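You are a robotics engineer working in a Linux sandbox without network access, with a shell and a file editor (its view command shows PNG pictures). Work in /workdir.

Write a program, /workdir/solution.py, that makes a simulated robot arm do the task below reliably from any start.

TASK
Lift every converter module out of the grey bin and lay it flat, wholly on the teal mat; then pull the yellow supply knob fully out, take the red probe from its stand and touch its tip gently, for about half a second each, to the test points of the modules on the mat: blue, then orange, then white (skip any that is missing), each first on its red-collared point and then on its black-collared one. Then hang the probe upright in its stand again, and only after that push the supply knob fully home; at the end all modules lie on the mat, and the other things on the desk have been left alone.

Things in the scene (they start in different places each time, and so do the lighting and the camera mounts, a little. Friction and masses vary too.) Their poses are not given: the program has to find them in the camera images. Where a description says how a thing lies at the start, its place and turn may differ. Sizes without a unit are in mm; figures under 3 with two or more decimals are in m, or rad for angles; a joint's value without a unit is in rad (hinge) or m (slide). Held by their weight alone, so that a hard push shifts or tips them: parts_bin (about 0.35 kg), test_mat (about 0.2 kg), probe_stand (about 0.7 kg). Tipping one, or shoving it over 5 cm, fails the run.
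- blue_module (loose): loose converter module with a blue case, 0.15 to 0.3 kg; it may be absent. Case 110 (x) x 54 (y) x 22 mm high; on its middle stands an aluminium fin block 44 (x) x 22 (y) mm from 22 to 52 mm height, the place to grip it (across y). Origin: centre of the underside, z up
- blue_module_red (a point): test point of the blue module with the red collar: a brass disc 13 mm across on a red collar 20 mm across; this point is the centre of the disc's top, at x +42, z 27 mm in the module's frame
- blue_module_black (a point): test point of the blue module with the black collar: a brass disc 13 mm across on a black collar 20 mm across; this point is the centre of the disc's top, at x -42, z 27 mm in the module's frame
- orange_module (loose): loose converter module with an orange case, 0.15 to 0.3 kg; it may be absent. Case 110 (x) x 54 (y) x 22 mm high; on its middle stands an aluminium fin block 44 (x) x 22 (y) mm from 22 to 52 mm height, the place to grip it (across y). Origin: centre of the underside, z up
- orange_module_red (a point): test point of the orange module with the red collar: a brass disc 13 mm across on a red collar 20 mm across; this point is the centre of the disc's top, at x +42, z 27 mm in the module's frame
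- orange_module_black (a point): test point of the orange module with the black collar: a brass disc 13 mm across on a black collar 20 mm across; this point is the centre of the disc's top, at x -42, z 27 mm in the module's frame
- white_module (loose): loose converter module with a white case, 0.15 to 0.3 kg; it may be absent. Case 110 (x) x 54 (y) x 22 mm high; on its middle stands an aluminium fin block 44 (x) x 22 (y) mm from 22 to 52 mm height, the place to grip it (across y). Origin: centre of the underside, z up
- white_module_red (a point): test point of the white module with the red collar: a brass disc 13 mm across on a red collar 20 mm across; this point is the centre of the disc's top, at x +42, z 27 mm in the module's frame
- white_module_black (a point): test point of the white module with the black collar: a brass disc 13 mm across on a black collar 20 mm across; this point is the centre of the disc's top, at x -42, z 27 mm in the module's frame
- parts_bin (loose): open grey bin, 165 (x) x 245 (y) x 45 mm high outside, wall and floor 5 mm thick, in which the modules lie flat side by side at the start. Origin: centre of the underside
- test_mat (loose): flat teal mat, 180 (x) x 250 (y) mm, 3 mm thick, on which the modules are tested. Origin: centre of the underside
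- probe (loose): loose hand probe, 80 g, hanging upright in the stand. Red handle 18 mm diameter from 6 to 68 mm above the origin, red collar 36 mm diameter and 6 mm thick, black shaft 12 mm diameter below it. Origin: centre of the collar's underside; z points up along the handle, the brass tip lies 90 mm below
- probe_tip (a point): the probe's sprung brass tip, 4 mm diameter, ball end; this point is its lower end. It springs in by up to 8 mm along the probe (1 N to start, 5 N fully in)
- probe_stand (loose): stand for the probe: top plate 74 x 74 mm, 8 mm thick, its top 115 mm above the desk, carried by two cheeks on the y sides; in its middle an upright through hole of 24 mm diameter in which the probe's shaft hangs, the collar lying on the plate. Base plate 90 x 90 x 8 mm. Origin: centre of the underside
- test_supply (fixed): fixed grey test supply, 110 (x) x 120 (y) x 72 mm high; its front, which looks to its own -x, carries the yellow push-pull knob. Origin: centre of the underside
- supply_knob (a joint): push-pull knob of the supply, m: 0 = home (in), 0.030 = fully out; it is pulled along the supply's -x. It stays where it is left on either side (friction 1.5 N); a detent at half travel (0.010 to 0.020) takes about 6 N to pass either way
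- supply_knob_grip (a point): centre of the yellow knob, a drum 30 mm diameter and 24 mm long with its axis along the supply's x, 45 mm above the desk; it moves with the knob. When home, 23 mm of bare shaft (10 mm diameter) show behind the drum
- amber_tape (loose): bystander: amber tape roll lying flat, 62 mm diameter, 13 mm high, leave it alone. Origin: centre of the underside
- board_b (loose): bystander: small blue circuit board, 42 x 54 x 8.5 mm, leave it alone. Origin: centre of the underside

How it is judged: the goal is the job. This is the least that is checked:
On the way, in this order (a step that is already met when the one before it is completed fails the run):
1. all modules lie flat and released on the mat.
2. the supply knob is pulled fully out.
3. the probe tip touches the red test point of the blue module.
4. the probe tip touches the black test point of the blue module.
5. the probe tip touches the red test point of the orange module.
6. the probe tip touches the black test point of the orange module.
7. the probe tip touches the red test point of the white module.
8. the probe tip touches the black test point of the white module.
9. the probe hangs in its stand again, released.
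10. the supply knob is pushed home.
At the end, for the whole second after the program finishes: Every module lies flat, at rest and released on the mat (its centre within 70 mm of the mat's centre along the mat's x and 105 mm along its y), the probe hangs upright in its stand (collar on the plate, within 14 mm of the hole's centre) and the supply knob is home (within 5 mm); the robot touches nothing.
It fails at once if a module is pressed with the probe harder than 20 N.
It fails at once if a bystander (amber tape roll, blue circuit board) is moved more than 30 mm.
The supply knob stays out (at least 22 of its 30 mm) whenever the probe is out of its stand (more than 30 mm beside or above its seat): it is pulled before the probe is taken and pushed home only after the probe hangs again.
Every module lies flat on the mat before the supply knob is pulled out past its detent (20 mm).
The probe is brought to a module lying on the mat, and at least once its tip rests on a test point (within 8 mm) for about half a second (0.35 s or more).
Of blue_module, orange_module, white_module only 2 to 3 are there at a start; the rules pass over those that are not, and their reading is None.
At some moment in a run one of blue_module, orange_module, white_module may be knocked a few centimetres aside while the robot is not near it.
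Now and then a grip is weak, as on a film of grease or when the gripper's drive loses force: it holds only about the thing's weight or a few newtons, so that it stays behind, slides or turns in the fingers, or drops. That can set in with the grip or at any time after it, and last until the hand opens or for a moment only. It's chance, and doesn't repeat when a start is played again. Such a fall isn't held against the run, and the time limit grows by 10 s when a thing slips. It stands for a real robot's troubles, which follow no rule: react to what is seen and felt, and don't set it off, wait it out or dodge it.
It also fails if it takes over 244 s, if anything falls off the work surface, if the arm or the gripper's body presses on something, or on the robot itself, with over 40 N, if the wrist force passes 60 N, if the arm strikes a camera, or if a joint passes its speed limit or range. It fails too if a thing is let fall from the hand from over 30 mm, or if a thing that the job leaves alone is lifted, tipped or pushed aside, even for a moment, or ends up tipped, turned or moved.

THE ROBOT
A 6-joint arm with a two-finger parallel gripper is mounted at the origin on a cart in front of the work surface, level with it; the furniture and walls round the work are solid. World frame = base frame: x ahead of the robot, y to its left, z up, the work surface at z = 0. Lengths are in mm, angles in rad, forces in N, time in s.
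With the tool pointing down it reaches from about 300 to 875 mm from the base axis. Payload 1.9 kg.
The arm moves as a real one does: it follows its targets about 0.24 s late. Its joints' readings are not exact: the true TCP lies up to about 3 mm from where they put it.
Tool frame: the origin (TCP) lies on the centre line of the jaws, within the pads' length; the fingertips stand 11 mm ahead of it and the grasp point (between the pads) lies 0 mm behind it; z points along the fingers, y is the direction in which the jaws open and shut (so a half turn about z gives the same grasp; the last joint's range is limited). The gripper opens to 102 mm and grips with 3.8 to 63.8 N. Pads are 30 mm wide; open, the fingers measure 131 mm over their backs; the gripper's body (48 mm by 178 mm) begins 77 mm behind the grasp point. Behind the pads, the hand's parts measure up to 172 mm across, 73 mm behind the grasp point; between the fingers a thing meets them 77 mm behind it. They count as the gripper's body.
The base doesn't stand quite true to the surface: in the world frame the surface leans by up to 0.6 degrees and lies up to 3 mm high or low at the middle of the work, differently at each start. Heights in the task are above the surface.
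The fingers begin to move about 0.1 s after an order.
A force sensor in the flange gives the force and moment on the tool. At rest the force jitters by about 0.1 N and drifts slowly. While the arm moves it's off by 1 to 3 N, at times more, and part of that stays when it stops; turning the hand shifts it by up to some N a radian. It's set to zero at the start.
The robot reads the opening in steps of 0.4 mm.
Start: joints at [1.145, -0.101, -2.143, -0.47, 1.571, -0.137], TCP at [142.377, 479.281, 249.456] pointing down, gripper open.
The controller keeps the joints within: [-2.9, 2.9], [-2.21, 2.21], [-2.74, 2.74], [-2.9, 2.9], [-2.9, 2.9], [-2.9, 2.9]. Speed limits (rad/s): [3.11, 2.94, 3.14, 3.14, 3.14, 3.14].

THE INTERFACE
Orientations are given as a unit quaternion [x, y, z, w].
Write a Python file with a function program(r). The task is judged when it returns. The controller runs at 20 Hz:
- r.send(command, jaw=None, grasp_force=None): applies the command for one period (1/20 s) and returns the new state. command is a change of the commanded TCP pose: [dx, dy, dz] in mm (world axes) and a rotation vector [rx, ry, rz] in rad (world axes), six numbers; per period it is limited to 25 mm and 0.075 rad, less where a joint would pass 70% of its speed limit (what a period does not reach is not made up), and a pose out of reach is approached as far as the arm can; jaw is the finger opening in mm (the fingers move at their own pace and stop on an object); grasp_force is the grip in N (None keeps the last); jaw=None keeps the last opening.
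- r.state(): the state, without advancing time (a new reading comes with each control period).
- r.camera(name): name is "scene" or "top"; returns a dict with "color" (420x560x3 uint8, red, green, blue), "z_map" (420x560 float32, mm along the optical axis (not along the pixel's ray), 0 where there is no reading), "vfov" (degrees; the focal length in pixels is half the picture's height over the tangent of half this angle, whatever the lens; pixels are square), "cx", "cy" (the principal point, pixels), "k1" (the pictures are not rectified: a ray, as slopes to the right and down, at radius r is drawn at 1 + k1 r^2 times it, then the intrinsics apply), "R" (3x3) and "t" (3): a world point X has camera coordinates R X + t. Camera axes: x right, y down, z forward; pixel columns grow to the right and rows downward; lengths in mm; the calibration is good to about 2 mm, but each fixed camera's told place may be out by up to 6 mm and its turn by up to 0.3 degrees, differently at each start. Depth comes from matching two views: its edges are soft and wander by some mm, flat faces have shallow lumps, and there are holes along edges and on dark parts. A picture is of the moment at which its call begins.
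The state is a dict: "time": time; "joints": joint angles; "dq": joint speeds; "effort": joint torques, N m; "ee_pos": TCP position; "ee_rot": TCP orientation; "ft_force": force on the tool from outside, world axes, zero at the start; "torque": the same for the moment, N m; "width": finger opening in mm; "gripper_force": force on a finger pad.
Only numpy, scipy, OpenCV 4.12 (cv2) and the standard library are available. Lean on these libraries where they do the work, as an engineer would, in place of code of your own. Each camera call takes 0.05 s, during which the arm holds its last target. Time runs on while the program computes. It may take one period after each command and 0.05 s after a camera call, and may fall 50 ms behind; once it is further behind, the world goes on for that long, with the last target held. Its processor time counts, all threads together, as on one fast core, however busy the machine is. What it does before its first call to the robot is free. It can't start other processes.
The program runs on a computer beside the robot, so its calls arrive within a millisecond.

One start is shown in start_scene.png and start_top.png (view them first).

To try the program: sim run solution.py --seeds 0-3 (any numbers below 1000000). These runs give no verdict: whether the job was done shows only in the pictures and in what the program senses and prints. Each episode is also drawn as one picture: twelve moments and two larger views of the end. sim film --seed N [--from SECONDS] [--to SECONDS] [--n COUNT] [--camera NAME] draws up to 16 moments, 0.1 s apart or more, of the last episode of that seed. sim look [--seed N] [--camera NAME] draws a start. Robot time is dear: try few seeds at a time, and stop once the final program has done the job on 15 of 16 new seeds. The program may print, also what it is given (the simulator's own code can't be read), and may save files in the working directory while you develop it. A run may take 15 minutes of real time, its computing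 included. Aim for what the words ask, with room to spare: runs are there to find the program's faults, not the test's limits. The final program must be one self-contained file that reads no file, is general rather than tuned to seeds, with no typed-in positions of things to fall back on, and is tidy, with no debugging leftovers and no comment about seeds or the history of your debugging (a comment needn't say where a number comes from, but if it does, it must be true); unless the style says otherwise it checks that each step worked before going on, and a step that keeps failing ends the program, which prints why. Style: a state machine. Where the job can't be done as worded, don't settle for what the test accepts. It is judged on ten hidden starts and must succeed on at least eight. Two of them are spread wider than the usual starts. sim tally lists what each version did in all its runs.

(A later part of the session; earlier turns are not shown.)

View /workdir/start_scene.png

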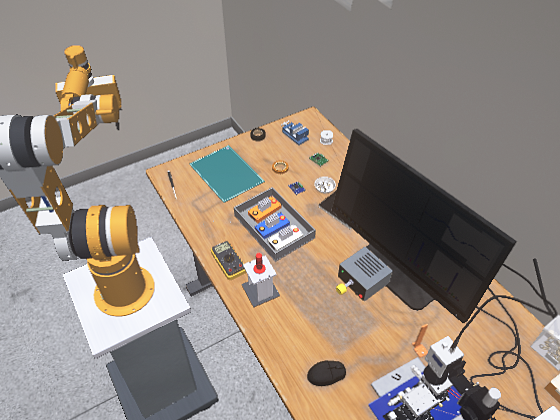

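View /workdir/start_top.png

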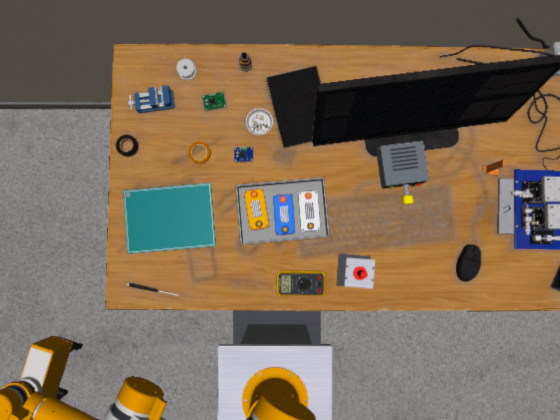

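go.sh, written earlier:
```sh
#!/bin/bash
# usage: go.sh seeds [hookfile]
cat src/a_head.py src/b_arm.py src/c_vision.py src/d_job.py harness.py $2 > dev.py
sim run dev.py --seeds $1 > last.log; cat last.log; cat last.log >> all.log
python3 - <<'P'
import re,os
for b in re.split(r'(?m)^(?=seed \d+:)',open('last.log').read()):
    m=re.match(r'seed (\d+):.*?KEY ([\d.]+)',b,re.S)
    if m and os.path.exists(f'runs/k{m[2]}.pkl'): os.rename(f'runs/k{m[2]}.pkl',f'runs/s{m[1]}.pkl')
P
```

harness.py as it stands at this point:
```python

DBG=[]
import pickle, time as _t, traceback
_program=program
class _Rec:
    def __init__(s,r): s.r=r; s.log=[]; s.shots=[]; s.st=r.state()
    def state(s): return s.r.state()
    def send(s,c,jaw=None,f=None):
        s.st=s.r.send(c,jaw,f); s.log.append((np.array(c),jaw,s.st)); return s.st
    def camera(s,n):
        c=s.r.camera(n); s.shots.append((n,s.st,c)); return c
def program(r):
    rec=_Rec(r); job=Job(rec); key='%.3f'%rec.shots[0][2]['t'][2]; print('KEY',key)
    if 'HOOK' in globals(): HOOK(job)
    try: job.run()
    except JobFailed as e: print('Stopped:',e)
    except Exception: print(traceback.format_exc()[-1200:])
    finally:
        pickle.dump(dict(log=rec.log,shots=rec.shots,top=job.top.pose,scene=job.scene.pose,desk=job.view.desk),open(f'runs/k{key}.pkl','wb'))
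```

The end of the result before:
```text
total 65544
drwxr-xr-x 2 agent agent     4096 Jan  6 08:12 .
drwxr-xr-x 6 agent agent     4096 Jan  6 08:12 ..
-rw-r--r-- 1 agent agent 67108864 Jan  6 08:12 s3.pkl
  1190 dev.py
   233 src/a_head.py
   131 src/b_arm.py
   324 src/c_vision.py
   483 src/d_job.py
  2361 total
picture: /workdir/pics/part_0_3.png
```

```bash
cd /workdir; sim film --seed 3 --from 34.5 --to 39.4 --n 12 --camera top; rm runs/*; python3 - <<'E'
t=open('harness.py').read()
t=t.replace("c=s.r.camera(n); s.shots.append((n,s.st,c)); return c","""c=s.r.camera(n)
        if not(s.shots and s.shots[-1][0]==n and s.shots[-1][1] is s.st): s.shots.append((n,s.st,dict(c,z_map=np.round(c['z_map']*8).astype('u2'))))
        return c""").replace("shots=rec.shots","shots=rec.shots[-45:]")
open('harness.py','w').write(t)
E
./go.sh 0-1
```

```text
picture: /workdir/pics/part_1_3.png
seed 0: ran (75.49 s, 1.34 s of it while the program computed)
  peaks (forces smoothed over 0.04 s; joint_speed as a share of its limit): {'wrist_N': 10.54, 'joint_speed': 0.36}
  printed:
    KEY 1375.098
       0.1 s  survey the desk
       0.1 s  calibrate the camera against the hand
    DBG cal [[5.7, -1.1, -2.8], [3.8, -1.0, -1.3], [2.0, -1.2, -1.8]] [[0.4, 0.2, -0.8], [-0.0, -0.1, 0.6], [-0.3, -0.2, -0.1]]
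    DBG look {'blue': [89.6, 290.6, 4.7], 'orange': [121.3, 354.7, 5.1], 'white': [87.8, 212.4, 4.2]} knob 0.0 [ 0.  -0.5  0. ]
      12.8 s  move the white module to the mat
    DBG place True -2.0 [ 2.8 -4.5  5.1] 21.835
    DBG look {'blue': [89.6, 290.4, 4.7], 'orange': [121.4, 354.7, 5.1], 'white': [-0.2, -65.6, 2.6]} knob 0.0 [-0.5 -0.5  0. ]
      26.8 s  move the blue module to the mat
      32.9 s  the blue module has slipped out of the fingers
    DBG look {'blue': [89.0, 290.2, 4.7], 'orange': [121.6, 354.7, 5.1], 'white': [-0.6, -65.8, 2.6]} knob 0.0 [ 0.  -0.5  0. ]
      35.0 s  move the blue module to the mat
    DBG place True -1.7 [ 2.5 -4.3  8.7] 21.835
    DBG look {'blue': [-63.1, 14.5, 3.2], 'orange': [121.4, 354.8, 5.1], 'white': [-0.5, -65.8, 2.6]} knob 0.0 [ 0.  -0.5  0. ]
      47.9 s  move the blue module to the mat
    DBG place True 0.7 [ 2.2 -4.4  8.7] 21.835
    DBG look {'blue': [0.4, 66.1, 3.4], 'orange': [121.3, 354.7, 5.1], 'white': [-0.5, -65.8, 2.6]} knob 0.0 [-0.5 -1.   0. ]
      59.8 s  move the orange module to the mat
    DBG place True 0.5 [ 2.2 -4.   9.9] 21.835
    DBG look {'blue': [0.6, 66.1, 3.4], 'orange': [0.7, -0.0, 3.0], 'white': [-0.5, -65.7, 2.6]} knob 0.0 [0. 0. 0.]
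      73.0 s  pull the knob out
    Stopped: no room for the hand to grip the knob
seed 1: ran (148.02 s, 2.02 s of it while the program computed)
  peaks (forces smoothed over 0.04 s; joint_speed as a share of its limit): {'wrist_N': 20.71, 'joint_speed': 0.46}
  printed:
    KEY 1384.715
       0.1 s  survey the desk
       0.1 s  calibrate the camera against the hand
    DBG cal [[-2.2, 5.3, -6.0], [-2.8, 5.0, -6.4], [-4.0, 4.5, -7.0]] [[0.0, 0.2, -0.4], [0.1, 0.1, -0.3], [-0.2, -0.3, -0.0]]
    DBG look {'blue': [-51.3, 345.5, 1.9], 'white': [-45.5, 229.0, 2.1]} knob 0.0 [-1.   0.5  0. ]
      12.5 s  move the white module to the mat
    DBG place True -2.5 [-5.9 -0.5  4.9] 21.835
    DBG look {'blue': [-51.3, 345.6, 1.9], 'white': [-0.7, -37.9, 3.0]} knob 0.1 [0. 1. 0.]
      26.6 s  move the blue module to the mat
    DBG place True -2.6 [-1.4  5.9  6.5] 21.835
    DBG look {'blue': [-0.7, 37.6, 2.9], 'white': [39.6, -94.4, 3.5]} knob 0.1 [0. 1. 0.]
      47.4 s  move the white module to the mat
    DBG place True 0.5 [-7.1 -0.6  8.5] 21.835
    DBG look {'blue': [-0.8, 37.6, 2.9], 'white': [-0.8, -38.0, 3.0]} knob 0.0 [-0.5  0.5  0. ]
      59.5 s  pull the knob out
    DBG knob grip [-8. -0.  2.] [ 0.   -0.34 -0.94] 4.168657694069552
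    DBG knob width 29.775 [-1.1 -9.8 -2.4]
    DBG slide 27.4 30.0 [11.8 -4.4 -3.9]
    DBG look {'blue': [-0.5, 37.7, 2.9], 'white': [-0.8, -38.0, 3.1]} knob 27.6 [-0.5 -0.5  0. ]
      74.1 s  take the probe
    DBG look {'blue': [-0.8, 37.5, 2.9], 'white': [-0.8, -37.9, 3.1]} knob 27.6 None
      81.9 s  test the blue module
    DBG touch True 2.64 -4.7 -1.4
    DBG touch True 2.46 -5.4 -2.4
    DBG look {'blue': [-0.7, 37.7, 2.9], 'white': [-0.8, -37.8, 3.1]} knob 27.6 None
     102.7 s  test the white module
    DBG touch True 3.01 -4.8 -0.7
    DBG touch True 1.56 -3.3 -2.2
    DBG look {'blue': [-0.7, 37.6, 2.9], 'white': [-0.6, -38.1, 3.1]} knob 27.6 None
     123.2 s  hang the probe in its stand
    DBG hang 0.1 [-5.8  7.4  7. ]
    DBG look {'blue': [-0.8, 37.7, 2.9], 'white': [-0.6, -38.2, 3.1]} knob 27.6 [ 1. -1.  0.]
     133.4 s  push the knob home
    DBG knob grip [-8. -0.  2.] [ 0.   -0.34 -0.94] 7.764754521532096
    DBG knob width 29.775 [  3.2 -11.8  -5.6]
    DBG slide 30.0 27.6 [-11.8  -2.1   7.3]
    DBG look {'blue': [-0.8, 37.7, 2.9], 'white': [-0.6, -37.8, 3.1]} knob -2.7 [ 1. -1.  0.]
     146.4 s  done
seed 0 drawn, picture: /workdir/pics/film_21_0.png
seed 1 drawn, picture: /workdir/pics/film_21_1.png
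2 run
```

View /workdir/pics/part_1_3.png

```bash
cd /workdir; cat > plot.py <<'E'
import pickle,sys,numpy as np,cv2
d=pickle.load(open(f'runs/s{sys.argv[1]}.pkl','rb')); L=[l[2] for l in d['log']]
rows=[]
for w in sys.argv[2:]:
    a,b=map(float,w.split(':')); S=[s for s in L if a<=s['time']<=b]; im=np.full((420,1700,3),255,'u1')
    t=np.array([(s['time']-a)/(b-a)*1700 for s in S])
    for k in range(-10,11,2): cv2.line(im,(0,210-k*20),(1700,210-k*20),(225,)*3 if k else (120,)*3)
    for k in range(int(a)+1,int(b)+1): x=int((k-a)/(b-a)*1700); cv2.line(im,(x,0),(x,420),(225,)*3); cv2.putText(im,str(k),(x,415),0,.4,(0,0,0))
    def pl(y,c): cv2.polylines(im,[np.c_[t,y].astype(int)],False,c,1,cv2.LINE_AA)
    for i,c in enumerate([(0,0,255),(0,160,0),(255,0,0)]): pl([210-20*s['ft_force'][i] for s in S],c)
    pl([420-1.6*s['ee_pos'][2] for s in S],(0,0,0)); pl([420-3*s['gripper_force'] for s in S],(255,0,255)); pl([420-3*s['width'] for s in S],(0,180,255))
    rows.append(im)
cv2.imwrite('a.png',np.vstack(rows))
E
python3 plot.py 1 26:48 60:82 82:104 104:134; cp a.png b.png; python3 plot.py 0 12:36 36:60
```

View /workdir/b.png

View /workdir/a.png

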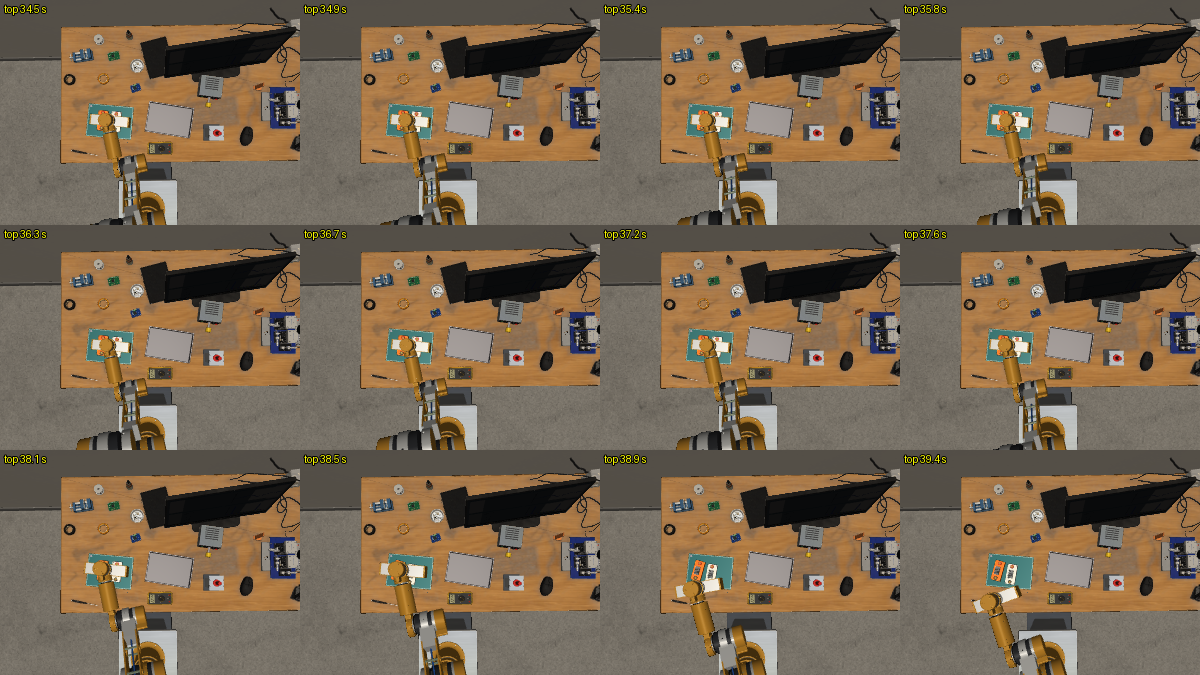

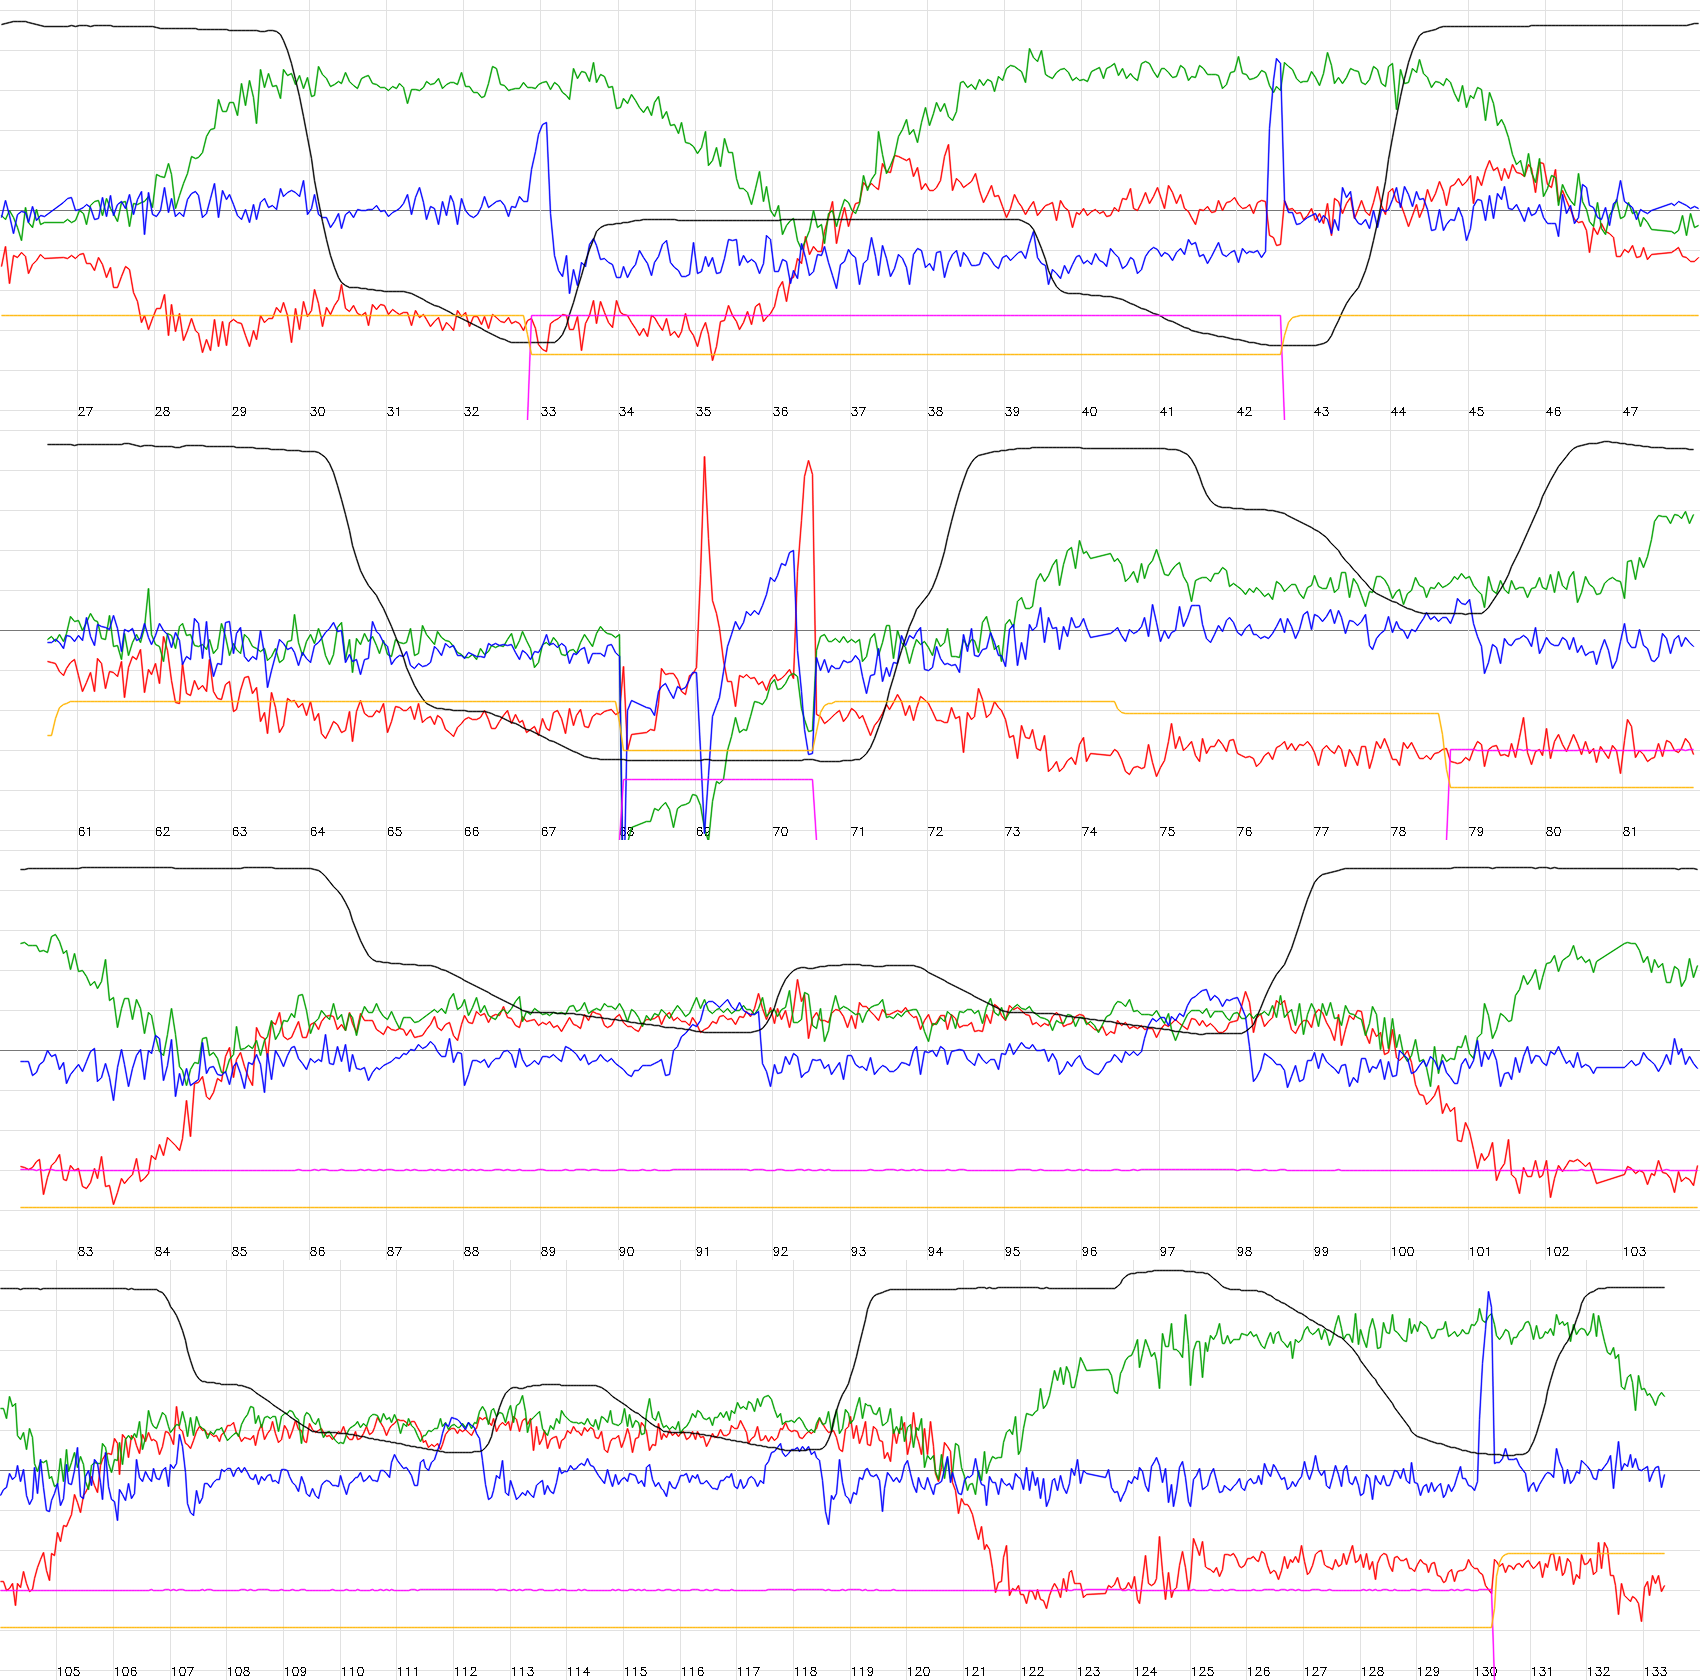

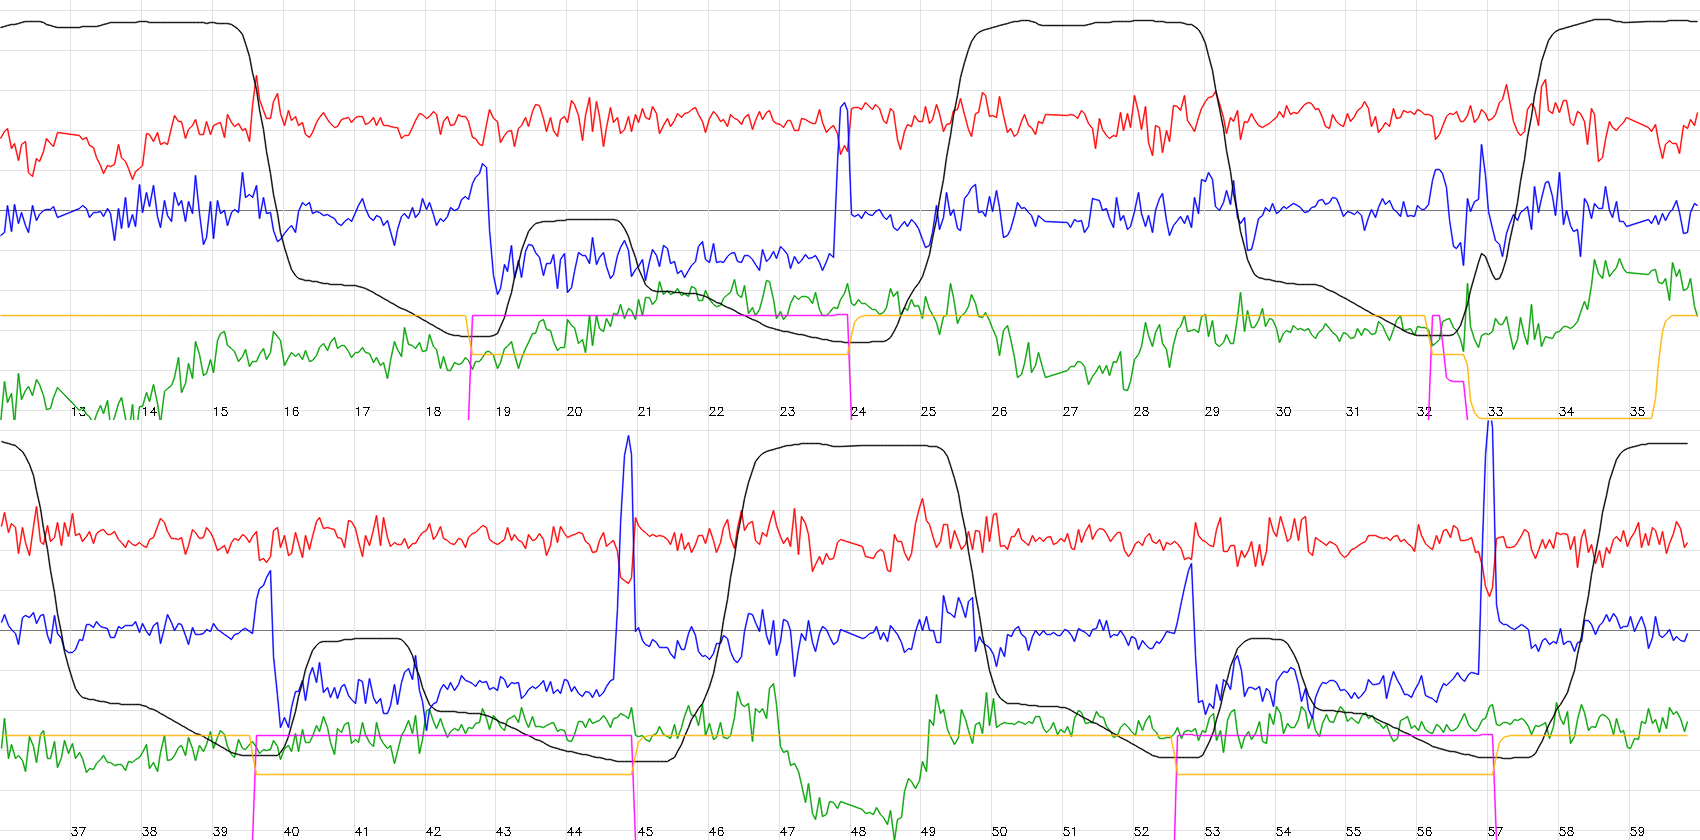

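```bash
cd /workdir; cat > lib1.py <<'E'
import pickle,time,sys
DBG=[]
exec(''.join(open(f'src/{f}.py').read() for f in('a_head','b_arm','c_vision','d_job')))
np.set_printoptions(precision=2,suppress=True,linewidth=200)
class Fake:
    def __init__(s,d): s.d=d; s.i=0
    def camera(s,n): s.i+=1; return s.d[n][s.i%len(s.d[n])]
    def state(s): return s.d['state']
def tp(st):
    P=shift(*st['ee_pos']); P[:3,:3]=Rotation.from_quat(st['ee_rot']).as_matrix(); return P
def run(s):
    d=pickle.load(open(f'runs/s{s}.pkl','rb'))
    for n,st,c in d['shots']: c['z_map']=c['z_map'].astype('f4')/8
    return d
E
python3 - <<'E'
exec(open('lib1.py').read())
d=run(1); ims=[]
for n,st,c in d['shots']:
    if n=='scene' and st['time']>5:
        cam=Camera(Fake({n:[c]}),n); P=tp(st); u,v=cam.project(to_world(P,[0,0,40])).astype(int); print(P[:3,3],u,v)
        ims.append(cv2.resize(c['color'][v-50:v+50,u-50:u+50,::-1],None,fx=6,fy=6,interpolation=cv2.INTER_CUBIC))
cv2.imwrite('a.png',np.hstack(ims))
E
```

View /workdir/a.png

```text
[ 445.97 -304.65  244.31] 296 260
[467.62  47.33 244.83] 242 178
[467.6   47.58 244.8 ] 242 178
```

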